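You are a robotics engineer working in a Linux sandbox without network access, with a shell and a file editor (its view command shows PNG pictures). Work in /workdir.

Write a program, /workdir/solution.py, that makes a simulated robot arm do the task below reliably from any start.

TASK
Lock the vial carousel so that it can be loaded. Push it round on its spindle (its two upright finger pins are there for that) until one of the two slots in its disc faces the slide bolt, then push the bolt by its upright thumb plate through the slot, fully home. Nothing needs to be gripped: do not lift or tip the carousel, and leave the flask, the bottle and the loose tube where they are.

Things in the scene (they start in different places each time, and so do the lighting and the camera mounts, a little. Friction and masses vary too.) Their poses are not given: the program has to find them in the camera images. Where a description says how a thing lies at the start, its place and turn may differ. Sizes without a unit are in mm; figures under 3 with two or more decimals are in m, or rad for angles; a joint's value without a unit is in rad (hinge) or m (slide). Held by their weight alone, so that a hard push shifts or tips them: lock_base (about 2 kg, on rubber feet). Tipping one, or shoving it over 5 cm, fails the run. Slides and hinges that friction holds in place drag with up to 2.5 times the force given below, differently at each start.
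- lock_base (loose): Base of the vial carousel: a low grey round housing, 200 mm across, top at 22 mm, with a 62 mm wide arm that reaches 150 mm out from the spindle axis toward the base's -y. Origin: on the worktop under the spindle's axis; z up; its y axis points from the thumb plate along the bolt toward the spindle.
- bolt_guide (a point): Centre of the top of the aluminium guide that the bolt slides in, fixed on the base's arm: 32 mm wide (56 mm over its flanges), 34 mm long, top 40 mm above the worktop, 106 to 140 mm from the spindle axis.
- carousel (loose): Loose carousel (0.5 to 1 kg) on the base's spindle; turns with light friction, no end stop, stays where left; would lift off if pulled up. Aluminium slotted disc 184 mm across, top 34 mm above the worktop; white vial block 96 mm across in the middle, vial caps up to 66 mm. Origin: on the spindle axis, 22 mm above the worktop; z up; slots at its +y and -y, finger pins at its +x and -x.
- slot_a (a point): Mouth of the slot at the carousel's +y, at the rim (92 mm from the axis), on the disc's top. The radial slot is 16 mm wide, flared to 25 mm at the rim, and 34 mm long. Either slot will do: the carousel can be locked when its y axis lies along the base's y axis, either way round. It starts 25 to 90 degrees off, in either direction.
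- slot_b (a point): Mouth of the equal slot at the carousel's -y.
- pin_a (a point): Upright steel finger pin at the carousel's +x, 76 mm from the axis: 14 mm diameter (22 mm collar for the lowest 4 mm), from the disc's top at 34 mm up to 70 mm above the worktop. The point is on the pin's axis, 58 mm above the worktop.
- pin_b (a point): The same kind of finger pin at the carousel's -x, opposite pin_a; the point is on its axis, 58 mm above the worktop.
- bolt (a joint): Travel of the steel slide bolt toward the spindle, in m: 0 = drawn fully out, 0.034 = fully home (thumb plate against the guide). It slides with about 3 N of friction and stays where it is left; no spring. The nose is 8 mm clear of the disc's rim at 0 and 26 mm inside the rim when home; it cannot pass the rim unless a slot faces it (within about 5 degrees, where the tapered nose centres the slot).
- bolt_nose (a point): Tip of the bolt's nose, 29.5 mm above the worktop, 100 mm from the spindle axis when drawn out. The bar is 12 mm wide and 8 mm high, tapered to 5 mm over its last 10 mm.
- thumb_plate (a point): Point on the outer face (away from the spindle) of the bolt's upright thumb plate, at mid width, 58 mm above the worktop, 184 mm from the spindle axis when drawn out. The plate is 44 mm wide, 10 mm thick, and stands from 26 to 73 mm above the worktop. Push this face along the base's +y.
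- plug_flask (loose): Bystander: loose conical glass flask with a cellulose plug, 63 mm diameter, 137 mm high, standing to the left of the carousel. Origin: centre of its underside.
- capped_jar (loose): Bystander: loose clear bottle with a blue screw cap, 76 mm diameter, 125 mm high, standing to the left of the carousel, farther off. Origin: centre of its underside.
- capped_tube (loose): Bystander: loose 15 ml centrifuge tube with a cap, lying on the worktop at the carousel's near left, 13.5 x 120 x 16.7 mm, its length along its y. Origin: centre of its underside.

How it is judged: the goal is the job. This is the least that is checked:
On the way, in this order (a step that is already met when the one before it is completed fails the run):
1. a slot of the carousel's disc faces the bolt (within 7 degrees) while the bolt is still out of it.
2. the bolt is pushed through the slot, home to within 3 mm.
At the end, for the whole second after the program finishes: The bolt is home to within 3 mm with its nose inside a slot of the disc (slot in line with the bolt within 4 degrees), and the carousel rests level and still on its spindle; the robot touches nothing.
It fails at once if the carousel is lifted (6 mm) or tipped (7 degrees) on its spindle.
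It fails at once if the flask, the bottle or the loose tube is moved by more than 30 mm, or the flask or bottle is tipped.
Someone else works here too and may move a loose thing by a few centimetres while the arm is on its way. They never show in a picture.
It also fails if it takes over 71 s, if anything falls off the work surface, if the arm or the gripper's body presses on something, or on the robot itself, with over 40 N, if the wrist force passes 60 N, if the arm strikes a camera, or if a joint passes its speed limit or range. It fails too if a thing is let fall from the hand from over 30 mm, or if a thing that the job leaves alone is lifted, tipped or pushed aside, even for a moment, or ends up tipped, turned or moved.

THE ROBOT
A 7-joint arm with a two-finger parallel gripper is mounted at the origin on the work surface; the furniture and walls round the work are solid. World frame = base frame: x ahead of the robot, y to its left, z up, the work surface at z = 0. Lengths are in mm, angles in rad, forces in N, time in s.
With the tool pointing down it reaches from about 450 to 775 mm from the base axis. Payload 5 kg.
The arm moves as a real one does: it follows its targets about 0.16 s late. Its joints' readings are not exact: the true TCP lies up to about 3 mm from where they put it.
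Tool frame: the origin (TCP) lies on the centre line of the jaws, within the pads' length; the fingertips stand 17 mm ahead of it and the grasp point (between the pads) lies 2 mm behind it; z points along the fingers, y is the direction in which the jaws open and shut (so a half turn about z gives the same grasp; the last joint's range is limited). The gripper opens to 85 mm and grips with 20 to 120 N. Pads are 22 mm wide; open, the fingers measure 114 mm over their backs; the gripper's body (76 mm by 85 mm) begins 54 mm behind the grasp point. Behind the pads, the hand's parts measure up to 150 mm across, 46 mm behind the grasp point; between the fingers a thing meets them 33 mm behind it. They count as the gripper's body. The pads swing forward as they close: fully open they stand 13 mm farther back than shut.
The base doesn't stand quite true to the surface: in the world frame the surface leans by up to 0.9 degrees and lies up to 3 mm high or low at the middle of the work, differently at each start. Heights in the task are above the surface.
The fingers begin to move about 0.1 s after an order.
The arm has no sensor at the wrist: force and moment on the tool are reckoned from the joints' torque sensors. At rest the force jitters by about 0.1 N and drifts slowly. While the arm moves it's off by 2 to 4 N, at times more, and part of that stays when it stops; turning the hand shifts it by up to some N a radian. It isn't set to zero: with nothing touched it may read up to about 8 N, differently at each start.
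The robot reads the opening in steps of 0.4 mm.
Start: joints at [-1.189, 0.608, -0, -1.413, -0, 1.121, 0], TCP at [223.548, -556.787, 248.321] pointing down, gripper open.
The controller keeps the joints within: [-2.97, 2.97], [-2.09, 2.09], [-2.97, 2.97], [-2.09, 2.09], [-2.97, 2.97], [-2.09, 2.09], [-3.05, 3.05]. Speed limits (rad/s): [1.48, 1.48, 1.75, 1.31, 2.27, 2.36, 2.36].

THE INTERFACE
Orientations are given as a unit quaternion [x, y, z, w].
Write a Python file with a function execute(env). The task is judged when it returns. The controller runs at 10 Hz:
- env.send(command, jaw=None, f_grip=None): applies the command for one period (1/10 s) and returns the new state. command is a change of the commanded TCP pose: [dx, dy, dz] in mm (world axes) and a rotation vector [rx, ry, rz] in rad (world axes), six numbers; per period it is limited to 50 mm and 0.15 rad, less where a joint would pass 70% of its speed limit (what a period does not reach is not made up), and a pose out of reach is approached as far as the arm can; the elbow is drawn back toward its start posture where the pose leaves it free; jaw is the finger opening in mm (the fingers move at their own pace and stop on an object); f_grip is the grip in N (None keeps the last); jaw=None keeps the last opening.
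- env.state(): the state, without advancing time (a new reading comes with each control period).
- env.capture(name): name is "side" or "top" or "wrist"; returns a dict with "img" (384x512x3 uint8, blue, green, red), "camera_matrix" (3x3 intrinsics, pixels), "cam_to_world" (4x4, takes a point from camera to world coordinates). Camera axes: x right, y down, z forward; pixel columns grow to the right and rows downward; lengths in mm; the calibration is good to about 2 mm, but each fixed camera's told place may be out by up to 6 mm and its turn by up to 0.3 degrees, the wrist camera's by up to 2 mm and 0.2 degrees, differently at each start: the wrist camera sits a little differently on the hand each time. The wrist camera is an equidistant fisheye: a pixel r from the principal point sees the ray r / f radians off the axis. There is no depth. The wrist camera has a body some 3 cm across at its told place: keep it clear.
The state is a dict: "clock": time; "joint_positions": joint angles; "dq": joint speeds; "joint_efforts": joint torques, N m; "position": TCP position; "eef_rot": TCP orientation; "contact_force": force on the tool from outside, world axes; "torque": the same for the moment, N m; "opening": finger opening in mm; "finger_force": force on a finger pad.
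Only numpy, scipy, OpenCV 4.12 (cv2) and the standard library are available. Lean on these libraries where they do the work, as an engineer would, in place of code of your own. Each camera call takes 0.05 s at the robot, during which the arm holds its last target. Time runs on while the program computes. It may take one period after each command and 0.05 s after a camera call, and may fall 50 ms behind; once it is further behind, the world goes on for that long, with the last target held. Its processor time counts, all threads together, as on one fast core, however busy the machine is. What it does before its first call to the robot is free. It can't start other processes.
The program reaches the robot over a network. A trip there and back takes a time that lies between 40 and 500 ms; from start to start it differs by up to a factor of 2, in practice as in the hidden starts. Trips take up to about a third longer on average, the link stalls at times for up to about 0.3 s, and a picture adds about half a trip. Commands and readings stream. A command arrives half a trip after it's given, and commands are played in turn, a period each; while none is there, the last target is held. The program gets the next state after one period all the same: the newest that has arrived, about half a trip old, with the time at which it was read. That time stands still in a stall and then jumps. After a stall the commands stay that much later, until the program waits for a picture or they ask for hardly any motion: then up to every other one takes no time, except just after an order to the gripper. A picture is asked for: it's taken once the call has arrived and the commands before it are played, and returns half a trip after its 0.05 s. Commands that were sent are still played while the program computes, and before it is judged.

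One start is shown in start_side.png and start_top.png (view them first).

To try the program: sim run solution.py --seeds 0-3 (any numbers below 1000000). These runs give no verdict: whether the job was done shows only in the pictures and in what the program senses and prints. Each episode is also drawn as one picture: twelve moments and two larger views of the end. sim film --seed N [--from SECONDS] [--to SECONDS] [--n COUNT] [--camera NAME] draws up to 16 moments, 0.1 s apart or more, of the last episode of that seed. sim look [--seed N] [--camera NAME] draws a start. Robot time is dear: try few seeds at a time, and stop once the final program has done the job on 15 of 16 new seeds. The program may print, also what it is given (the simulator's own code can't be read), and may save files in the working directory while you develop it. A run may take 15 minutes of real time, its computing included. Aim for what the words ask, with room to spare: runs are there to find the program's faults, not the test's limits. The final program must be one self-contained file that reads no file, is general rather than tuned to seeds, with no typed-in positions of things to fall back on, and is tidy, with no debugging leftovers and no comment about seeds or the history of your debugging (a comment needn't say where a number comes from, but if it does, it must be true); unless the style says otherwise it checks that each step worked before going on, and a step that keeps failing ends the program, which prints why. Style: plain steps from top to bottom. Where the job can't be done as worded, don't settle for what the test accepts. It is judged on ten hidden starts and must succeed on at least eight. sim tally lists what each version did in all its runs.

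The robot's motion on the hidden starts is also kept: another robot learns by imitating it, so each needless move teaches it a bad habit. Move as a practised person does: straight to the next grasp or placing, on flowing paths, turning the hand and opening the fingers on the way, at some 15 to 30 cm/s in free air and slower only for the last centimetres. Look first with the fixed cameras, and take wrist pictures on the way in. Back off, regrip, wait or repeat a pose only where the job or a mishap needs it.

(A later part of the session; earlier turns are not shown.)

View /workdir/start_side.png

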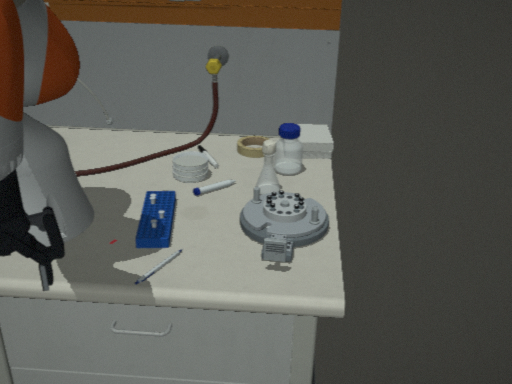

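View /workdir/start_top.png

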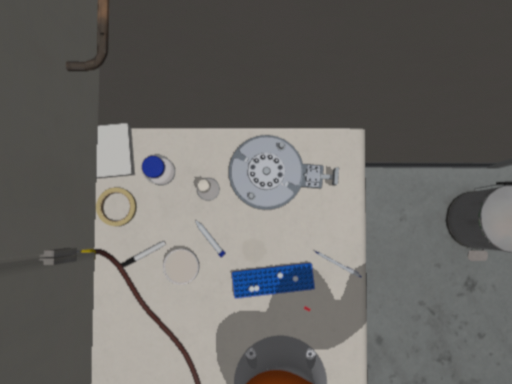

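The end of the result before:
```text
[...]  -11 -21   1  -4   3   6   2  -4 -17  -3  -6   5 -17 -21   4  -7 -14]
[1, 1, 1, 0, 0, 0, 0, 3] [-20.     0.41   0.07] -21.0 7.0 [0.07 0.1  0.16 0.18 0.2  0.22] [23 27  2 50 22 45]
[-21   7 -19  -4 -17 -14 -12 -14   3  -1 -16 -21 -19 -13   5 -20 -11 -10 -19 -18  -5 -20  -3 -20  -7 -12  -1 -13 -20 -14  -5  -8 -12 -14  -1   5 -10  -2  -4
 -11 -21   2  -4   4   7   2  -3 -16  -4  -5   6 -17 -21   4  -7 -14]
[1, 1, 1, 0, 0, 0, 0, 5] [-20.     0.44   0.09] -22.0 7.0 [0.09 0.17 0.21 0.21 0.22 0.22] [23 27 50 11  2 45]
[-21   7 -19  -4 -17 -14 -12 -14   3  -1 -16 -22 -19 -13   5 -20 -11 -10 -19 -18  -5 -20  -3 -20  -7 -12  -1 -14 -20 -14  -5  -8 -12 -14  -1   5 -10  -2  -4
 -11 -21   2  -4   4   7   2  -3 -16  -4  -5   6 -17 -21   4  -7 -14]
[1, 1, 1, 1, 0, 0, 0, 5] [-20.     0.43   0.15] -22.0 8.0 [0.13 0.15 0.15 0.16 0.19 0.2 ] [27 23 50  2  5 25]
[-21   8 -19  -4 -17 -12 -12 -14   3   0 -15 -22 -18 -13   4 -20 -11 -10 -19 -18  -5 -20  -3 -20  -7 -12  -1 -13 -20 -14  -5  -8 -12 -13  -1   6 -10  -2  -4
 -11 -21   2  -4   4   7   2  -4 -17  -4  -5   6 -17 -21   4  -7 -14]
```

```bash
cd /workdir; cat > solution.py <<'E'
"""Lock the vial carousel: turn it by a finger pin, then push the bolt home.

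The lock's pose is found by fitting a model of its edges to the camera images.
Lengths are in mm, angles in rad, times in s.
"""
from collections import namedtuple

import cv2
import numpy as np
from scipy.ndimage import convolve1d, map_coordinates
from scipy.optimize import least_squares
from scipy.spatial.transform import Rotation

# The lock's pose is a vector: spindle foot, yaw of the base, yaw of the disc,
# travel of the bolt, and lean of the worktop.
X, Y, Z, BASE, DISC, BOLT, ROLL, PITCH = range(8)

PIN_CIRCLE = 76.0        # spindle axis to finger pin
PIN_RADIUS = 7.0
VIAL_CIRCLE = 37.5       # spindle axis to each of the twelve vial holes
PLATE_FACE = 184.0       # spindle axis to the thumb plate's outer face, bolt out
BOLT_TRAVEL = 34.0
PAD_HALF_WIDTH = 11.0

PIN_JAW = 32.0           # opening with which the fingers straddle a pin
BOLT_JAW = 3.0           # opening with which they push the thumb plate
PUSH_HEIGHT = 66.0       # TCP height for pushing: fingertips at about 50
CLEAR_HEIGHT = 105.0     # TCP height at which the fingertips clear pins and plate
LOOK_HEIGHT = 155.0
PIN_LEAN = 0.17          # wrist leant over the spindle: eases reach, clears the glassware
FAST, MEDIUM, SLOW = 280.0, 130.0, 80.0
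PERIOD = 0.1
TRIES = 3


class Failure(Exception):
    """A step that kept failing."""


def wrap(angle, span=2 * np.pi):
    return (angle + span / 2) % span - span / 2


def changed(pose, index, value):
    pose = pose.copy()
    pose[index] = value
    return pose


# ---------------------------------------------------------------- edge model
# An edge point is a row: its position, then the direction toward its brighter side.

def circle(x, y, z, radius, dark_inside, step=3.0):
    a = np.linspace(0, 2 * np.pi, max(8, int(2 * np.pi * radius / step)), endpoint=False)
    out = np.c_[np.cos(a), np.sin(a), 0 * a]
    return np.c_[[x, y, z] + radius * out, out if dark_inside else -out]


def line(start, end, z, bright_side, step=2.0):
    n = int(np.hypot(*np.subtract(end, start)) / step) + 1
    return np.c_[np.linspace(start, end, n), np.tile([z, *bright_side, 0], (n, 1))]


def mirrored(axis, *edges):
    edges = np.vstack(edges)
    flip = np.where(np.arange(6) % 3 == axis, -1, 1)
    return np.vstack([edges, edges * flip])


def vial_circles(z, radius, dark_inside):
    return np.vstack([circle(VIAL_CIRCLE * np.cos(a), VIAL_CIRCLE * np.sin(a), z, radius, dark_inside, 5)
                      for a in np.radians(np.arange(15, 360, 30))])


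RIM = circle(0, 0, 34, 92, False, 5)
SLOTS = mirrored(Y, mirrored(X, line((8, 63), (8, 81), 34, (1, 0), 3),
                             line((9, 84), (12, 90), 34, (0.87, -0.5), 0.7)))
EDGES = {
    DISC: np.vstack([RIM[abs(RIM[:, 0]) > 16], SLOTS,
                     circle(0, 0, 48, 48, False, 5),                     # vial block
                     vial_circles(48, 7, True),                          # its holes
                     vial_circles(64, 3.2, False)]),                     # septa in the caps
    BASE: mirrored(X, line((31, -102), (31, -146), 22, (1, 0)),          # arm
                   line((10, -150), (27, -150), 22, (0, -1)),
                   line((28, -108), (28, -138), 26, (-1, 0)),            # guide's flanges
                   line((19, -106), (26, -106), 26, (0, -1)),
                   line((19, -140), (26, -140), 26, (0, 1)),
                   *[circle(11.5, y, 40.5, 2.4, True) for y in (-115, -131)],   # screws
                   *[circle(22, y, 29, 3.3, True) for y in (-115, -131)]),
    BOLT: mirrored(X, line((1, -184), (18, -184), 73, (0, -1), 1)),      # thumb plate
}


def place(edges, part, pose):
    """Edge points of one part of the lock, in the world."""
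    yaw = pose[DISC] if part == DISC else pose[BASE]
    turn = Rotation.from_euler("zxy", [yaw, pose[ROLL], pose[PITCH]]).as_matrix()
    points = edges[:, :3] + [0, pose[BOLT] if part == BOLT else 0, 0]
    return np.c_[points @ turn.T + pose[:3], edges[:, 3:] @ turn.T]


# -------------------------------------------------------------------- vision

class View:
    """One picture, with its calibration."""

    def __init__(self, env, camera):
        shot = env.capture(camera)
        self.matrix, self.to_world = shot["camera_matrix"], shot["cam_to_world"]
        self.fisheye = camera == "wrist"
        grey = cv2.cvtColor(shot["img"], cv2.COLOR_BGR2GRAY).astype(np.float32)
        self.grey = cv2.GaussianBlur(grey, (0, 0), 0.6)
        if self.fisheye:
            self.grey = self.grey[:222]      # the hand fills the rows below

    def project(self, points):
        q = (points - self.to_world[:3, 3]) @ self.to_world[:3, :3]
        r = np.hypot(q[..., 0], q[..., 1]) + 1e-9
        scale = np.arctan2(r, q[..., 2]) / r if self.fisheye else 1 / q[..., 2]
        return q[..., :2] * scale[..., None] * np.diag(self.matrix)[:2] + self.matrix[:2, 2]

    def profiles(self, edges, offsets):
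        """Pixel and image normal of each edge point, and the brightness along that normal."""
        pixel = self.project(edges[:, :3])
        along = self.project(edges[:, :3] + np.cross(edges[:, 3:], [0, 0, 1])) - pixel
        normal = np.c_[along[:, 1], -along[:, 0]] / np.hypot(*along.T)[:, None]
        return pixel, normal, sample(self.grey, pixel[:, None] + normal[:, None] * offsets[:, None])


def sample(image, pixels):
    return map_coordinates(image, [pixels[..., 1], pixels[..., 0]], order=1, cval=np.nan)


def find_vial_ring(view, centre, half_size):
    """Spindle x, y and the disc's yaw modulo 30 degrees, from the twelvefold ring of vials."""
    step = 2.0
    xs, ys = np.meshgrid(*[np.arange(c - h, c + h, step) for c, h in zip(centre, half_size)])
    flat = np.log(sample(view.grey, view.project(np.dstack([xs, ys, np.full_like(xs, 54)]))) + 10)
    seen = np.isfinite(flat).astype(np.float32)
    fine, broad = [cv2.GaussianBlur(np.nan_to_num(flat), (0, 0), sigma)
                   / (cv2.GaussianBlur(seen, (0, 0), sigma) + 1e-6) for sigma in (1, 3)]
    detail = np.tanh((fine - broad) / 0.1) * seen
    u, v = np.mgrid[-50:51:step, -50:51:step][::-1]
    kernel = np.exp(-(np.hypot(u, v) - VIAL_CIRCLE) ** 2 / 50 + 12j * np.arctan2(v, u))
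    real, imag = [cv2.filter2D(detail, -1, k, borderType=cv2.BORDER_CONSTANT) for k in (kernel.real, kernel.imag)]
    best = np.unravel_index(np.hypot(real, imag).argmax(), real.shape)
    return xs[best], ys[best], np.arctan2(imag[best], real[best]) / 12


def scan(view, edges, part, pose, values):
    """The value of a part's joint at which its edges show best, and their contrast (up to 1)."""
    placed = np.vstack([place(edges, part, changed(pose, part, value)) for value in values])
    dark, bright = view.profiles(placed, np.array([-1.2, 1.2]))[2].T
    contrast = np.nan_to_num(np.tanh((bright - dark) / (bright + dark + 1) / 0.05))
    scores = contrast.reshape(len(values), -1).mean(axis=1)
    return values[scores.argmax()], scores.max()


def find_disc(view, pose, half_size):
    """Search round a pose for the spindle and the slots."""
    pose = pose.copy()
    pose[X], pose[Y], yaw = find_vial_ring(view, pose[:2], half_size)
    pose[DISC], contrast = scan(view, SLOTS, DISC, pose, yaw + np.radians(np.arange(0, 180, 30)))
    return pose, contrast


def find_guide(view, pose):
    """Yaw of the base: the direction in which the guide's fine detail lies."""
    log = np.log(view.grey + 1)
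    detail = np.tanh(abs(log - cv2.medianBlur(log, 5)) / 0.04)
    patch = np.array([(x, y, 35, 0, 0, 0) for x in range(-27, 28, 3) for y in range(-138, -107, 3)])
    yaws = np.radians(np.arange(-180, 180, 1.5))
    points = np.array([place(patch, BASE, changed(pose, BASE, yaw))[:, :3] for yaw in yaws])
    return yaws[np.nan_to_num(sample(detail, view.project(points))).mean(axis=1).argmax()]


def match(view, edges, reach):
    """Seek each edge point within `reach` pixels: pixel, normal, found or not, in view or not."""
    offsets = np.arange(-reach - 1, reach + 1.1, 0.5)
    pixel, normal, grey = view.profiles(edges, offsets)
    in_view = np.isfinite(grey).all(axis=1)
    slope = np.nan_to_num((grey[:, 2:] - grey[:, :-2]) / (grey.mean(axis=1, keepdims=True) + 5))
    before, at, after, offsets = slope[:, :-2], slope[:, 1:-1], slope[:, 2:], offsets[2:-2]
    merit = np.minimum(at, 0.15) * ((at >= before) & (at > after) & (at > 0.025)) * np.exp(-(offsets / reach) ** 2)
    best = np.arange(len(edges)), merit.argmax(axis=1)
    found = merit[best] > 0
    between = 0.25 * (after - before)[best] / np.maximum((2 * at - before - after)[best], 1e-6)
    return pixel + normal * (offsets[best[1]] + between * found)[:, None], normal, found, in_view


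def fit(view, guess):
    """Refine a pose on the image's edges. Also gives the share of each part's edges that agree."""
    leeway = np.array([10, 10, 2, 0.1, 0.1, 5, 0.004, 0.004])

    def model(pose):
        return np.vstack([place(edges, part, pose) for part, edges in EDGES.items()])

    def misfit(pose):
        return ((view.project(model(pose)[found, :3]) - pixel[found]) * normal[found]).sum(axis=1)

    pose = guess
    for reach in (6, 4, 2.5, 1.5):
        pixel, normal, found, in_view = match(view, model(pose), reach)
        weight = 1 / np.hypot(1, misfit(pose) / (0.3 * reach))
        pose = least_squares(lambda p: np.r_[weight * misfit(p), (p - guess) / leeway], pose,
                             x_scale=leeway, max_nfev=2).x
    parts = np.concatenate([[part] * len(edges) for part, edges in EDGES.items()])
    return pose, {part: found[parts == part].sum() / max(in_view[parts == part].sum(), 30) for part in EDGES}


def look_at_carousel(env, guess):
    """The lock's pose from a wrist picture taken over the disc, or None if it is not clear."""
    view = View(env, "wrist")
    pose, slot_contrast = find_disc(view, guess, (130, 130))
    yaw, contrast = scan(view, EDGES[BASE], BASE, pose, pose[BASE] + np.radians(np.arange(-30, 31)))
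    if contrast > 0.25:
        pose[BASE] = yaw
    pose, agree = fit(view, pose)
    return pose if slot_contrast > 0.25 and agree[DISC] > 0.5 else None


def look_at_bolt(env, guess):
    """The lock's pose from a wrist picture taken over the bolt, or None if it is not clear."""
    view = View(env, "wrist")
    pose, agree = fit(view, guess)
    pose[BOLT], contrast = scan(view, EDGES[BOLT], BOLT, pose, np.arange(-2, BOLT_TRAVEL + 2, 0.25))
    return pose if agree[BASE] > 0.5 else None


def slot_error(pose):
    return wrap(pose[DISC] - pose[BASE], np.pi)


# -------------------------------------------------------------------- motion
# A hand pose is a vector: TCP position, yaw, lean toward the camera's side, lean sideways.

Leg = namedtuple("Leg", "goal speed jaw", defaults=[None])


def orientation(hand):
    return Rotation.from_euler("ZYX", hand[3:] + [0, 0, np.pi])


class Arm:
    def __init__(self, env):
        self.env = env
        self.state = env.state()
        turn = Rotation.from_quat(self.state["eef_rot"]) * Rotation.from_euler("x", np.pi)
        self.hand = np.r_[self.state["position"], turn.as_euler("ZYX")]

    def send(self, hand, jaw=None):
        turn = (orientation(hand) * orientation(self.hand).inv()).as_rotvec()
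        self.state = self.env.send(np.r_[hand[:3] - self.hand[:3], turn], jaw=jaw, f_grip=20)
        self.hand = hand

    def move(self, legs, max_force=20.0):
        """Run through the legs in one smooth move. False if it was cut short by a push on the hand."""
        goals = np.array([self.hand] + [leg.goal for leg in legs])
        steps = np.diff(goals, axis=0)
        lengths = np.maximum(np.linalg.norm(steps[:, :3], axis=1), 220 * np.linalg.norm(steps[:, 3:], axis=1))
        times = np.r_[0, np.cumsum(lengths / [leg.speed for leg in legs] + 1e-6)]
        ticks = np.arange(-1, np.ceil(times[-1] / PERIOD) + 3) * PERIOD
        path = np.column_stack([np.interp(ticks, times, column) for column in goals.T])
        path = convolve1d(path, np.array([1, 2, 3, 2, 1]) / 9, axis=0, mode="nearest")
        orders = [(start, leg.jaw) for start, leg in zip(times, legs) if leg.jaw is not None]
        unloaded = self.state["contact_force"]
        for tick, hand in zip(ticks, path):
            self.send(hand, orders.pop(0)[1] if orders and tick >= orders[0][0] else None)
            if np.linalg.norm(self.state["contact_force"] - unloaded) > max_force:
                return False
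        return True

    def raised(self, height):
        return changed(self.hand, Z, max(self.hand[Z], height))


def in_base(pose, x, y, z):
    return place(np.array([[x, y, z, 0, 0, 0]]), BASE, pose)[0, :3]


def pin_angle(pose):
    """How far round the near pin stands from its locked place, positive toward the bolt.

    The far pin is left alone, as the wall is close behind it. When both pins are
    about equally near, the one on the bolt's side is taken, away from the glassware.
    """
    bias = np.radians(10)
    return wrap(slot_error(pose) - bias, np.pi) + bias


def at_pin(pose, angle, height, radius=PIN_CIRCLE):
    """Hand pose on the pin's circle, the camera toward the spindle, the jaws along the circle."""
    return np.r_[in_base(pose, -radius * np.cos(angle), -radius * np.sin(angle), height),
                 pose[BASE] + angle, PIN_LEAN, 0]


def at_plate(pose, travel, height):
    """Hand pose whose finger edges meet the thumb plate at that travel of the bolt."""
    point = in_base(pose, 0, travel - PLATE_FACE - PAD_HALF_WIDTH, height)
    lean = max(0, 450 - np.hypot(*point[:2])) / 280      # keeps the wrist within reach
    return np.r_[point, pose[BASE] + np.pi / 2, 0, lean]


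def swing(start, goal, jaw):
    """Legs of a long move that curves round the robot, where a straight one would cut too close."""
    path = np.linspace(start, goal, 9)
    ends = np.array([start, goal])
    radius = np.linspace(*np.hypot(ends[:, X], ends[:, Y]), 9)
    path[:, :2] *= (radius / np.hypot(path[:, X], path[:, Y]))[:, None]
    return [Leg(path[1], FAST, jaw)] + [Leg(hand, FAST) for hand in path[2:]]


def push_round(pose, start, angle):
    """Legs that take the hand from `start` until a pad has brought the pin from `angle` to zero."""
    play = (PIN_JAW / 2 - PIN_RADIUS) / PIN_CIRCLE
    end = -np.sign(angle) * play
    return [Leg(at_pin(pose, a, PUSH_HEIGHT), 2.2 * SLOW if abs(a - end) > 0.15 else SLOW)
            for a in np.linspace(start, end, int(abs(start - end) / 0.05) + 2)[1:]]


# --------------------------------------------------------------------- steps

def find_lock(env):
    """Rough pose of the lock from the top camera, searched over the arm's reach."""
    for _ in range(TRIES):
        view = View(env, "top")
        pose, contrast = find_disc(view, changed(np.zeros(8), X, 575), (275, 450))
        if contrast > 0.15:
            return changed(pose, BASE, find_guide(view, pose))
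    raise Failure("the top camera shows no carousel")


def look_from_above(arm, pose):
    """Go above the near pin and measure the lock; look from higher up if that fails."""
    for attempt in range(TRIES):
        goal = at_pin(pose, pin_angle(pose), LOOK_HEIGHT + 50 * attempt, PIN_CIRCLE + 12)
        lifted = arm.raised(pose[Z] + CLEAR_HEIGHT + 20)
        arm.move([Leg(lifted, MEDIUM)] + swing(lifted, goal, PIN_JAW), max_force=np.inf)
        seen = look_at_carousel(arm.env, pose)
        if seen is not None:
            return seen
    raise Failure("the wrist camera cannot find the carousel")


def turn_carousel(arm, pose):
    """Straddle the near pin and push it round until a slot faces the bolt."""
    for _ in range(TRIES):
        angle = pin_angle(pose)
        legs = [Leg(at_pin(pose, angle, CLEAR_HEIGHT + 5), 1.3 * MEDIUM),
                Leg(at_pin(pose, angle, PUSH_HEIGHT), SLOW)] + push_round(pose, angle, angle)
        for _ in range(TRIES):
            seen = look_at_carousel(arm.env, pose) if arm.move(legs) else None
            if seen is None:
                break
            pose, error = seen, slot_error(seen)
            print(f"slot is {np.degrees(error):+.1f} degrees from the bolt")
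            if abs(error) < np.radians(2.5):
                return pose
            if abs(error) > np.radians(15):
                break
            legs = push_round(pose, hand_angle(arm, pose), error)
        pose = look_from_above(arm, pose)
    raise Failure("the carousel will not turn to face the bolt")


def hand_angle(arm, pose):
    return wrap(np.arctan2(*(pose[:2] - arm.hand[:2])[::-1]) - pose[BASE])


def go_behind_plate(arm, pose):
    """Lift off the pin and carry the hand behind the thumb plate, shutting the fingers."""
    clear = at_pin(pose, hand_angle(arm, pose) / 2, CLEAR_HEIGHT + 5)
    arm.move([Leg(clear, MEDIUM), Leg(at_plate(pose, -14, CLEAR_HEIGHT + 10), FAST, BOLT_JAW)])
    return look_at_bolt(arm.env, pose)


def push_bolt(arm, pose):
    arm.move([Leg(at_plate(pose, -12, PUSH_HEIGHT), MEDIUM),
              Leg(at_plate(pose, BOLT_TRAVEL - 6, PUSH_HEIGHT), 45),
              Leg(at_plate(pose, BOLT_TRAVEL, PUSH_HEIGHT), 20)])
    arm.move([Leg(arm.hand, 1)]); arm.move([Leg(arm.hand, 1)])
    View(arm.env, "wrist")
    arm.move([Leg(at_plate(pose, BOLT_TRAVEL - 12, PUSH_HEIGHT + 5), SLOW),
              Leg(at_plate(pose, BOLT_TRAVEL - 20, CLEAR_HEIGHT + 10), MEDIUM)], max_force=np.inf)
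    return look_at_bolt(arm.env, changed(pose, BOLT, BOLT_TRAVEL))


def execute(env):
    arm = Arm(env)
    try:
        pose = find_lock(env)
        pose = look_from_above(arm, pose)
        pose = turn_carousel(arm, pose)
        pose = go_behind_plate(arm, pose)
        pose = push_bolt(arm, pose)
        print(pose)
    except Failure as failure:
        print("stopped:", failure)
E
cat > dbg.py <<'E'
import pickle, time, numpy as np
S={}
exec(compile(open('/workdir/solution.py').read(),'solution.py','exec'),S)
np.set_printoptions(suppress=True,precision=2,linewidth=170)
class Env:
    def __init__(s,e): s.e=e; s.log=[]; s.pics=[]; s.p=e.state()['position'].copy()
    def state(s): return s.e.state()
    def send(s,c,**k):
        st=s.e.send(c,**k); s.p=s.p+c[:3]; s.log.append((s.p,st)); return st
    def capture(s,n):
        c=s.e.capture(n); s.pics.append(dict(c,name=n,i=len(s.log),s=s.e.state())); return c
def execute(env):
    e=Env(env)
    def tap(name):
        f=S[name]
        def g(*a,**k):
            t=time.process_time(); r=f(*a,**k); e.pics[-1].setdefault('guess',a[1] if len(a)>1 else None); e.pics[-1]['pose']=r; e.pics[-1]['fn']=name
            print(name,'t=%.1f'%env.state()['clock'],'cpu %.2f'%(time.process_time()-t),None if r is None else r*[1,1,1,57.3,57.3,1,57.3,57.3]); return r
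        S[name]=g
    for n in ('find_lock','look_at_carousel','look_at_bolt'): tap(n)
    try: S['execute'](e)
    finally:
        n=f'/workdir/d/r{time.time_ns()}.pkl'; pickle.dump(dict(log=e.log,pics=e.pics),open(n,'wb')); print(n)
E
sim run dbg.py --seeds 0-2
```

```text
seed 0: ran (15.89 s, 0.07 s of it while the program computed)
  peaks (forces smoothed over 0.04 s; joint_speed as a share of its limit): {'wrist_N': 12.86, 'joint_speed': 0.66}
  printed:
    find_lock t=0.3 cpu 0.12 [532.   -44.     0.   -21.    99.81   0.     0.     0.  ]
    look_at_carousel t=3.6 cpu 0.06 [526.36 -41.23  -0.83 -21.    99.97   0.     0.22  -0.14]
    look_at_carousel t=6.8 cpu 0.06 [525.39 -43.     0.45 -19.4  157.09  -0.     0.59  -0.38]
    slot is -3.5 degrees from the bolt
    look_at_carousel t=7.6 cpu 0.05 [525.11 -43.57   0.24 -19.35 160.03  -0.     0.69  -0.45]
    slot is -0.6 degrees from the bolt
    look_at_bolt t=9.9 cpu 0.04 [528.01 -42.35  -0.14 -19.47 160.5   11.5    0.7   -0.37]
    look_at_bolt t=14.5 cpu 0.04 [527.7  -42.73  -0.38 -19.39 160.59  33.     0.65  -0.24]
    [527.7  -42.73  -0.38  -0.34   2.8   33.     0.01  -0.  ]
    /workdir/d/r1799214251754565234.pkl
seed 1: ran (16.56 s, 0.05 s of it while the program computed)
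  peaks (forces smoothed over 0.04 s; joint_speed as a share of its limit): {'wrist_N': 16.34, 'joint_speed': 0.64}
  printed:
    find_lock t=0.4 cpu 0.09 [520.   118.     0.     6.    85.39   0.     0.     0.  ]
    look_at_carousel t=3.8 cpu 0.07 [522.37 111.74  -3.16   6.98  85.21   0.    -0.02   0.51]
    look_at_carousel t=7.7 cpu 0.06 [521.74 112.89  -2.14   7.58   7.87   0.     0.04   0.35]
    slot is +0.3 degrees from the bolt
    look_at_bolt t=10.2 cpu 0.07 [522.44 111.97  -2.47   7.36   6.86   1.5    0.06   0.41]
    look_at_bolt t=15.1 cpu 0.04 [521.86 111.82  -2.87   7.61   7.28  33.25   0.03   0.44]
    [521.86 111.82  -2.87   0.13   0.13  33.25   0.     0.01]
    /workdir/d/r1799214252173817667.pkl
seed 2: ran (18.74 s, 0.05 s of it while the program computed)
  peaks (forces smoothed over 0.04 s; joint_speed as a share of its limit): {'wrist_N': 19.42, 'joint_speed': 0.64}
  printed:
    find_lock t=0.3 cpu 0.10 [536.    92.     0.   -18.    14.66   0.     0.     0.  ]
    look_at_carousel t=3.7 cpu 0.06 [528.89  92.87  -3.41 -17.47  14.72   0.56   0.23  -0.15]
    look_at_carousel t=7.4 cpu 0.06 [528.64  92.81  -3.13 -17.3  -10.24   0.37   0.09  -0.19]
    look_at_carousel t=10.0 cpu 0.05 [528.42  94.01  -2.05 -17.34 164.7    0.37  -0.01  -0.33]
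    slot is +2.0 degrees from the bolt
    look_at_bolt t=12.5 cpu 0.04 [530.78  92.79  -2.65 -17.36 164.67  10.25   0.04  -0.33]
    look_at_bolt t=17.3 cpu 0.04 [531.39  92.35  -3.94 -17.61 164.22  18.5    0.07  -0.3 ]
    [531.39  92.35  -3.94  -0.31   2.87  18.5    0.    -0.01]
    /workdir/d/r1799214259977177557.pkl
seed 0 drawn, picture: /workdir/pics/film_6_0.png
seed 1 drawn, picture: /workdir/pics/film_6_1.png
seed 2 drawn, picture: /workdir/pics/film_6_2.png
3 run
```

View /workdir/pics/film_6_2.png

```bash
cd /workdir; cat > show.py <<'E'
import sys,glob,pickle,cv2,numpy as np
import solution as S
np.set_printoptions(suppress=True,precision=1,linewidth=170)
class E:
    def __init__(s,c): s.c=c
    def capture(s,n): return s.c
def load(n): return [pickle.load(open(f,'rb')) for f in sorted(glob.glob('d/r*'))[-n:]]
def draw(c,pose,k=1.5):
    v=S.View(E(c),c['name']); im=cv2.resize(c['img'],None,fx=k,fy=k,interpolation=cv2.INTER_CUBIC)
    if pose is not None:
      for p,e in S.EDGES.items():
        for u in v.project(S.place(e,p,pose)[::2,:3]): cv2.circle(im,tuple(((u+.5)*k-.5).round().astype(int)),0,(0,0,255),-1)
    return im
if __name__=='__main__':
    rows=[]
    for d in load(int(sys.argv[1])):
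        ims=[draw(c,c.get('pose'),1)[:300] for c in d['pics'][1:]]; ims=ims[:2]+ims[-3:]
        rows.append(np.hstack([i[:,56:456] if j>1 else i for j,i in enumerate(ims)]))
    w=max(r.shape[1] for r in rows)
    cv2.imwrite('m.png',np.vstack([np.pad(r,((0,0),(0,w-r.shape[1]),(0,0))) for r in rows]))
E
python3 show.py 3; python3 -c "
from show import *
d=load(3)[2]
for i,(p,s) in enumerate(d['log']):
  if i>25: print(i,'%.2f'%s['clock'],p,s['position'],s['contact_force'],round(s['opening']),'PIC' if any(c['i']==i+1 for c in d['pics']) else '')
"
```

View /workdir/m.png

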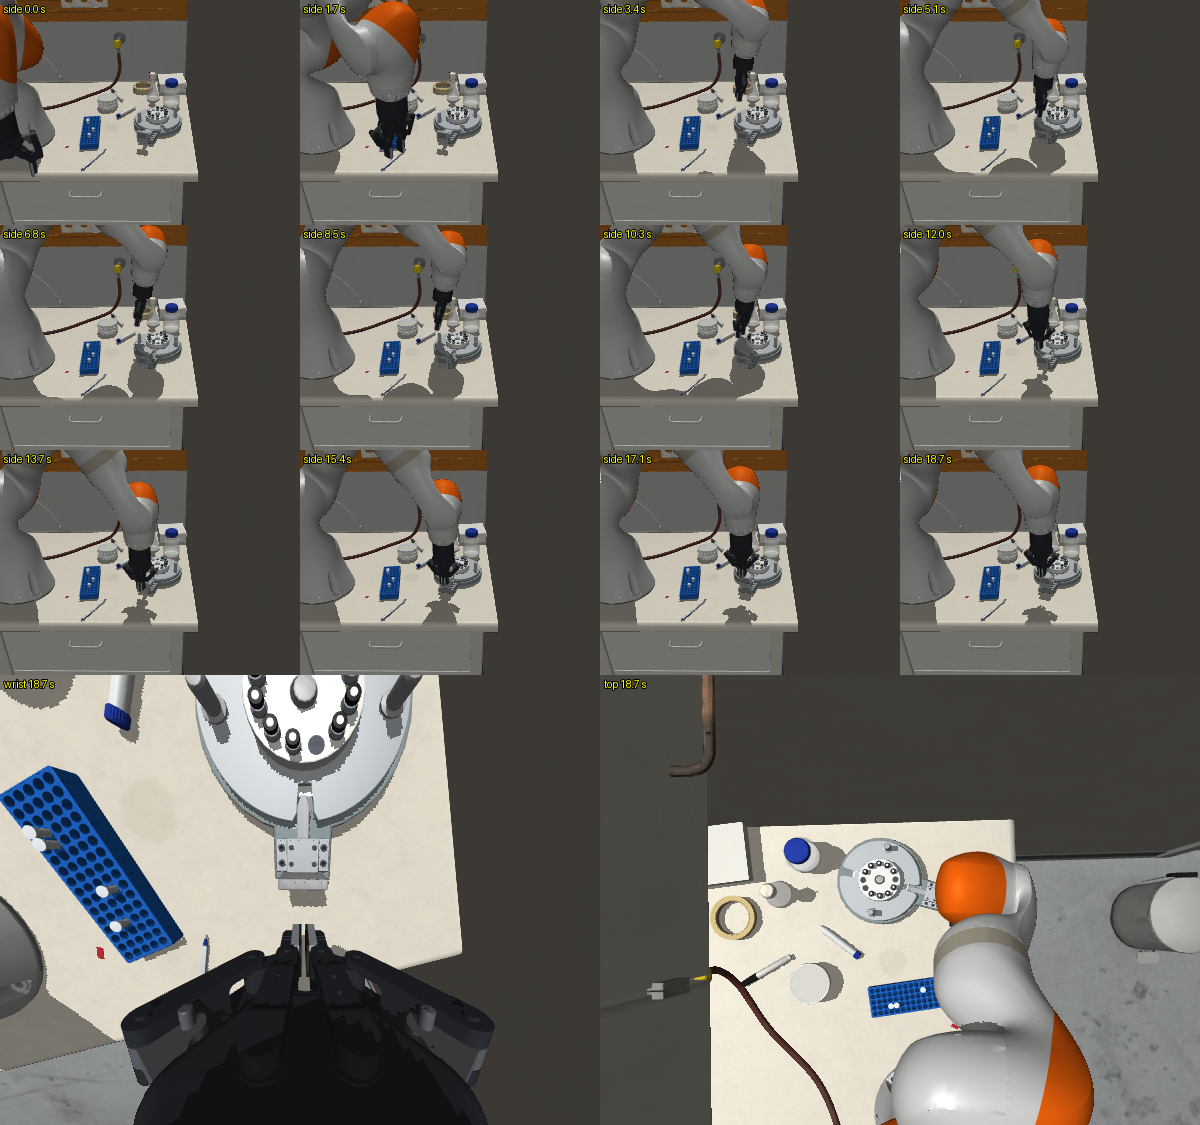

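```text
26 3.02 [458.   45.2 158.6] [476.8 -55.1 172.1] [ 0.6 -1.5 -5.2] 32 
27 3.13 [453.6  60.4 156.4] [473.6 -25.4 168.3] [ 0.5  0.  -3.2] 32 
28 3.23 [451.5  67.6 155.3] [469.    1.5 164.7] [-0.1 -0.9 -3.9] 32 
29 3.33 [450.9  69.7 155. ] [463.4  26.2 161.3] [ 0.1  0.1 -4.6] 32 PIC
30 3.83 [451.   69.9 153.1] [450.9  69.5 155. ] [-0.9  0.2 -3. ] 32 
31 3.93 [451.5  70.2 147.5] [450.9  69.6 155. ] [-0.5 -0.  -2.8] 32 
32 4.03 [452.5  71.  136.4] [450.9  69.7 155. ] [-0.4 -0.3 -2.9] 32 
33 4.12 [453.6  71.9 122.7] [450.9  69.8 154.2] [-0.5 -0.5 -1.9] 32 
34 4.22 [454.5  72.7 109.1] [451.3  70.  151.1] [-0.2  0.5 -2. ] 32 
35 4.33 [455.   73.   98.4] [452.   70.5 143.2] [ 0.9 -0.  -2.8] 32 
36 4.43 [455.2  73.2  89.5] [453.   71.3 132. ] [-0.9  1.1 -2.7] 32 
37 4.53 [455.2  73.2  81.5] [453.9  72.2 119.1] [-0.8 -0.2 -2.2] 32 
38 4.63 [455.1  73.6  74. ] [454.6  72.7 107. ] [ 0.1  0.3 -3.4] 32 
39 4.73 [454.8  75.1  68. ] [454.9  73.   96.7] [ 0.3  0.8 -3.4] 32 
40 4.83 [454.3  78.3  64.3] [455.1  73.2  87.8] [-0.3 -0.2 -3.3] 32 
41 4.93 [453.6  83.1  62.7] [455.1  73.4  79.8] [-1.1  0.2 -3.7] 32 
42 5.03 [453.2  88.9  62.4] [454.9  74.2  73.4] [ 0.1  0.2 -4.5] 32 
43 5.13 [453.1  95.   62.4] [454.5  76.4  67.7] [-0.5 -0.8 -3.4] 32 
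44 5.23 [453.5 100.8  62.4] [453.9  80.1  64.5] [-0.7 -0.5 -3.7] 32 
45 5.33 [454.2 106.1  62.5] [453.3  84.6  63.1] [-2.1 -9.2  2.8] 32 
46 5.43 [455.  110.4  62.5] [452.9  89.8  62.7] [ -4.5 -12.6   7. ] 32 
47 5.53 [455.8 113.7  62.5] [452.8  94.8  62.6] [ -6.1 -13.    7.3] 32 
48 5.63 [456.7 116.5  62.5] [453.1 100.8  62.5] [ -7.  -13.8   8.7] 32 
49 5.73 [456.7 116.5  63.9] [453.7 105.8  62.5] [ -7.7 -13.9   9.1] 32 
50 5.83 [456.7 116.5  68.3] [454.4 109.6  62.5] [ -8.3 -13.   10. ] 32 
51 5.93 [456.7 116.5  76.9] [455.3 113.3  62.6] [ -8.3 -11.3   8.2] 32 
52 6.03 [456.7 116.5  88.5] [455.9 115.1  63.1] [-4.1 -7.1  2.1] 32 
53 6.13 [456.6 116.  101.2] [456.4 116.2  65.5] [-0.5 -2.1 -6.2] 32 
54 6.23 [456.  113.9 112.8] [456.5 116.4  71. ] [ 0.7 -1.8 -6.7] 32 
55 6.33 [454.7 108.9 122.7] [456.6 116.4  79.1] [-0.4 -1.7 -6.7] 32 
56 6.43 [452.6 101.  130.7] [456.6 116.3  91.2] [-0.6 -0.4 -4.6] 32 
57 6.53 [449.8  91.4 137.6] [456.5 115.4 102.1] [-0.  -0.  -5.1] 32 
58 6.62 [447.1  82.1 143.5] [455.7 112.6 113.2] [ 0.2  0.7 -3.7] 32 
59 6.73 [445.   75.1 148. ] [454.1 106.7 123.5] [ 0.8  0.  -4.4] 32 
60 6.83 [443.8  71.3 150.4] [451.9  98.8 131.5] [-0.3  0.  -4.3] 32 
61 6.92 [443.4  70.  151.2] [449.5  90.6 137.8] [-0.   0.2 -4.3] 32 
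62 7.03 [443.4  69.9 151.3] [446.9  81.5 143.8] [-1.1  0.7 -3.7] 32 PIC
63 7.53 [443.6  70.6 150.4] [443.4  69.9 151.3] [-0.3  1.3 -4.6] 32 
64 7.62 [444.2  72.7 147.8] [443.4  69.9 151.3] [-0.7  1.1 -4.7] 32 
65 7.72 [445.4  77.  142.5] [443.4  69.9 151.3] [-0.6  0.9 -5. ] 32 
66 7.83 [447.   82.7 135.5] [443.5  70.2 150.9] [-0.7  0.7 -4.2] 32 
67 7.93 [448.7  89.1 127.7] [443.9  71.5 149.3] [-0.6 -0.7 -2.8] 32 
68 8.03 [450.4  95.2 119.8] [444.7  74.4 145.7] [-0.4  0.4 -4. ] 32 
69 8.12 [451.9 100.4 111.9] [445.8  78.5 140.7] [-1.4 -0.7 -2.2] 32 
70 8.23 [452.9 104.  104. ] [447.5  84.6 133.2] [-1.6  0.  -2.9] 32 
71 8.33 [453.4 105.7  96. ] [449.2  90.7 125.6] [ 0.2 -0.6 -3.4] 32 
72 8.43 [453.5 106.2  88. ] [450.6  96.  118.4] [ 0.7 -0.4 -3.3] 32 
73 8.53 [453.6 106.2  80. ] [452.  101.  109.8] [-0.   0.1 -3.4] 32 
74 8.63 [453.7 106.7  72.7] [452.9 103.9 102. ] [ 0.6 -1.1 -3.2] 32 
75 8.72 [454.  107.9  67.1] [453.3 105.3  95.1] [ 0.5  0.  -3.9] 32 
76 8.83 [454.5 110.2  64. ] [453.5 106.   86.6] [-0.1  0.  -2.5] 32 
77 8.93 [455.3 112.9  62.8] [453.6 106.3  78.9] [ 0.4  0.5 -4.4] 32 
78 9.03 [456.1 115.7  62.7] [453.8 107.   72.8] [-0.6 -1.3 -4.4] 32 
79 9.13 [457.  118.3  62.7] [454.1 108.6  67.3] [-0.9 -1.8 -4.3] 32 
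80 9.23 [457.8 120.7  62.7] [454.6 110.9  64.5] [ 0.1 -0.3 -4.3] 32 
81 9.33 [458.5 122.4  62.7] [455.4 113.4  63.2] [ 0.3 -0.7 -3.7] 32 
82 9.43 [458.9 123.4  62.7] [456.2 116.1  62.8] [-0.3 -1.2 -3.3] 32 
83 9.53 [459.  123.7  62.7] [457.  118.2  62.7] [-0.8 -6.  -3.4] 32 
84 9.63 [459.  123.7  62.7] [457.9 120.5  62.7] [ 0.8 -4.8 -1.9] 32 PIC
85 10.13 [459.  123.6  64.1] [459.1 123.5  62.7] [ 0.4 -5.7 -3.9] 32 
86 10.22 [458.7 123.3  68.4] [459.1 123.4  62.7] [ 0.2 -5.7 -3.8] 32 
87 10.32 [458.2 122.6  77.1] [459.1 123.4  62.7] [ 0.3 -5.8 -4.3] 32 
88 10.43 [457.7 120.8  87.8] [459.  123.4  63.4] [ 0.5 -4.1 -7.1] 32 
89 10.53 [457.2 116.   97.9] [458.7 123.4  65.4] [-0.8 -1.8 -6. ] 32 
90 10.62 [457.2 106.5 104.4] [458.5 123.1  70.6] [ 1.2 -0.1 -5.4] 32 
91 10.73 [457.6  92.4 107.5] [458.1 122.   79.8] [-0.3 -0.3 -6. ] 32 
92 10.82 [458.3  75.7 108.5] [457.6 119.5  88.8] [-1.1 -0.3 -4.8] 32 
93 10.93 [459.   58.  108.9] [457.4 113.1  98.2] [ 0.3  0.8 -4.8] 24 
94 11.03 [459.7  40.4 109.3] [457.5 102.6 103.9] [ 0.1  1.2 -4.4] 9 
95 11.13 [460.4  22.8 109.7] [458.   88.5 106.9] [ 0.3  1.5 -4.6] 3 
96 11.23 [461.1   5.2 110.1] [458.6  72.1 108.2] [-0.3  1.2 -4.5] 3 
97 11.32 [461.8 -12.5 110.5] [459.2  56.2 108.8] [ 0.2  0.6 -4.2] 3 
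98 11.43 [462.5 -30.1 110.9] [459.9  38.7 109.3] [-1.   1.2 -4.5] 3 
99 11.53 [463.2 -47.7 111.3] [460.7  19.6 109.8] [-0.7  1.5 -3.6] 3 
100 11.62 [463.9 -65.3 111.7] [461.3   3.5 110.1] [ 0.6  1.7 -4.2] 3 
101 11.72 [464.5 -81.5 112.1] [462.  -14.1 110.5] [-0.7  1.4 -3.5] 3 
102 11.83 [465.  -94.4 112.4] [462.8 -33.2 110.9] [-0.6  2.  -3.9] 3 
103 11.93 [ 465.3 -101.9  112.5] [463.5 -49.3 111.3] [-2.1  1.6 -3.5] 3 
104 12.03 [ 465.4 -104.9  112.6] [464.1 -66.3 111.7] [-0.4  0.2 -4.5] 3 
105 12.12 [ 465.5 -105.5  112.6] [464.7 -81.7 112. ] [-1.2  1.  -4.5] 3 PIC
106 12.63 [ 465.6 -105.5  111.2] [ 465.5 -105.4  112.6] [-1.8  0.2 -4.2] 3 
107 12.73 [ 465.8 -105.4  106.9] [ 465.5 -105.5  112.6] [-1.5  0.1 -3.9] 3 
108 12.83 [ 466.4 -105.3   98.2] [ 465.5 -105.4  112.6] [-2.   0.2 -3.4] 3 
109 12.93 [ 467.1 -105.1   86.9] [ 465.5 -105.5  112. ] [-1.6 -0.4 -3.1] 3 
110 13.03 [ 468.  -104.3   75.9] [ 465.7 -105.5  109.6] [-0.9  0.7 -3.3] 3 
111 13.12 [ 469.1 -102.5   67.9] [ 466.1 -105.4  104.1] [-2.3 -0.3 -2.6] 3 
112 13.22 [470.3 -99.5  64.1] [ 466.7 -105.2   95.3] [-1.7  0.5 -2.9] 3 
113 13.32 [471.6 -95.5  62.9] [ 467.4 -104.8   84.8] [-1.2 -0.8 -3.5] 3 
114 13.43 [472.9 -91.3  62.9] [ 468.3 -103.6   74.5] [-2.3 -0.8 -4.1] 3 
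115 13.53 [474.2 -87.   62.9] [ 469.4 -101.4   68. ] [-2.   0.  -3.7] 3 
116 13.62 [475.6 -82.7  62.9] [470.5 -98.5  64.8] [-0.1  0.4 -4.7] 3 
117 13.73 [476.9 -78.4  62.9] [471.9 -94.3  63.3] [-1.9 -0.5 -4.4] 3 
118 13.82 [478.2 -74.1  62.9] [473.1 -90.6  63. ] [-1.9 -4.3 -1.1] 3 
119 13.93 [479.5 -70.3  62.9] [474.3 -86.7  63. ] [-3.1 -3.8 -0.7] 3 
120 14.03 [480.5 -67.   62.9] [475.7 -82.1  63. ] [-3.4 -3.3  0.1] 3 
121 14.12 [481.3 -64.5  63. ] [477.  -78.2  63. ] [-3.1 -2.7 -0. ] 3 
122 14.22 [481.8 -62.7  63. ] [478.3 -74.1  63. ] [-3.4 -2.9 -0.1] 3 
123 14.33 [482.2 -61.6  63. ] [479.5 -70.1  63. ] [-2.9 -3.1 -0.1] 3 
124 14.43 [482.3 -61.1  63. ] [480.5 -67.   63. ] [-3.7 -3.6 -0.1] 3 
125 14.53 [482.4 -60.9  63. ] [481.2 -64.6  63. ] [-3.5 -4.   0.6] 3 
126 14.63 [482.4 -60.9  63. ] [481.8 -63.   63. ] [-2.3 -3.6  1.2] 3 
127 14.72 [482.4 -60.9  63. ] [482.  -62.1  63. ] [-2.5 -4.4  0.1] 3 
128 14.82 [482.4 -60.9  63. ] [482.3 -61.5  63. ] [-3.3 -4.5  0.2] 3 
129 14.93 [482.4 -60.9  63. ] [482.3 -61.3  63.1] [-3.  -4.1  0.2] 3 
130 15.03 [482.4 -60.9  63. ] [482.3 -61.2  63. ] [-3.2 -4.   0.4] 3 
131 15.13 [482.4 -60.9  63. ] [482.3 -61.2  63. ] [-3.3 -3.9  0.4] 3 
132 15.22 [482.4 -60.9  63. ] [482.3 -61.2  63. ] [-3.3 -3.9  0.4] 3 
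133 15.32 [482.4 -60.9  63. ] [482.3 -61.2  63. ] [-3.3 -3.8  0.5] 3 
134 15.43 [482.4 -60.9  63. ] [482.4 -61.2  63. ] [-3.2 -3.9  0.5] 3 
135 15.53 [482.4 -60.9  63. ] [482.3 -61.2  63.1] [-3.2 -3.9  0.6] 3 PIC
136 16.03 [482.1 -61.7  63.3] [482.4 -61.2  63.1] [-3.4 -3.7  0.7] 3 
137 16.13 [481.4 -63.9  64.7] [482.4 -61.1  63. ] [-3.  -2.7 -0.6] 3 
138 16.23 [480.2 -67.6  68.7] [482.3 -61.2  63. ] [-2.8 -2.7 -0.4] 3 
139 16.33 [478.9 -71.7  75.8] [482.2 -61.4  63.2] [-1.8  0.9 -4.5] 3 
140 16.43 [477.8 -75.1  86.2] [481.8 -62.5  63.8] [-0.7  1.2 -5.1] 3 
141 16.53 [477.  -77.5  97. ] [480.9 -65.2  66.4] [-1.2  0.6 -5.2] 3 
142 16.63 [476.5 -79.  105.7] [479.8 -68.8  71.3] [-1.2 -0.  -5. ] 3 
143 16.73 [476.2 -79.8 110.2] [478.7 -72.3  78.8] [-1.5  0.  -5.2] 3 
144 16.83 [476.1 -80.  111.8] [477.8 -75.3  88.4] [-1.5  0.3 -4.2] 3 
145 16.93 [476.1 -80.1 111.9] [477.1 -77.5  98.1] [-1.8  0.2 -3.6] 3 PIC
```

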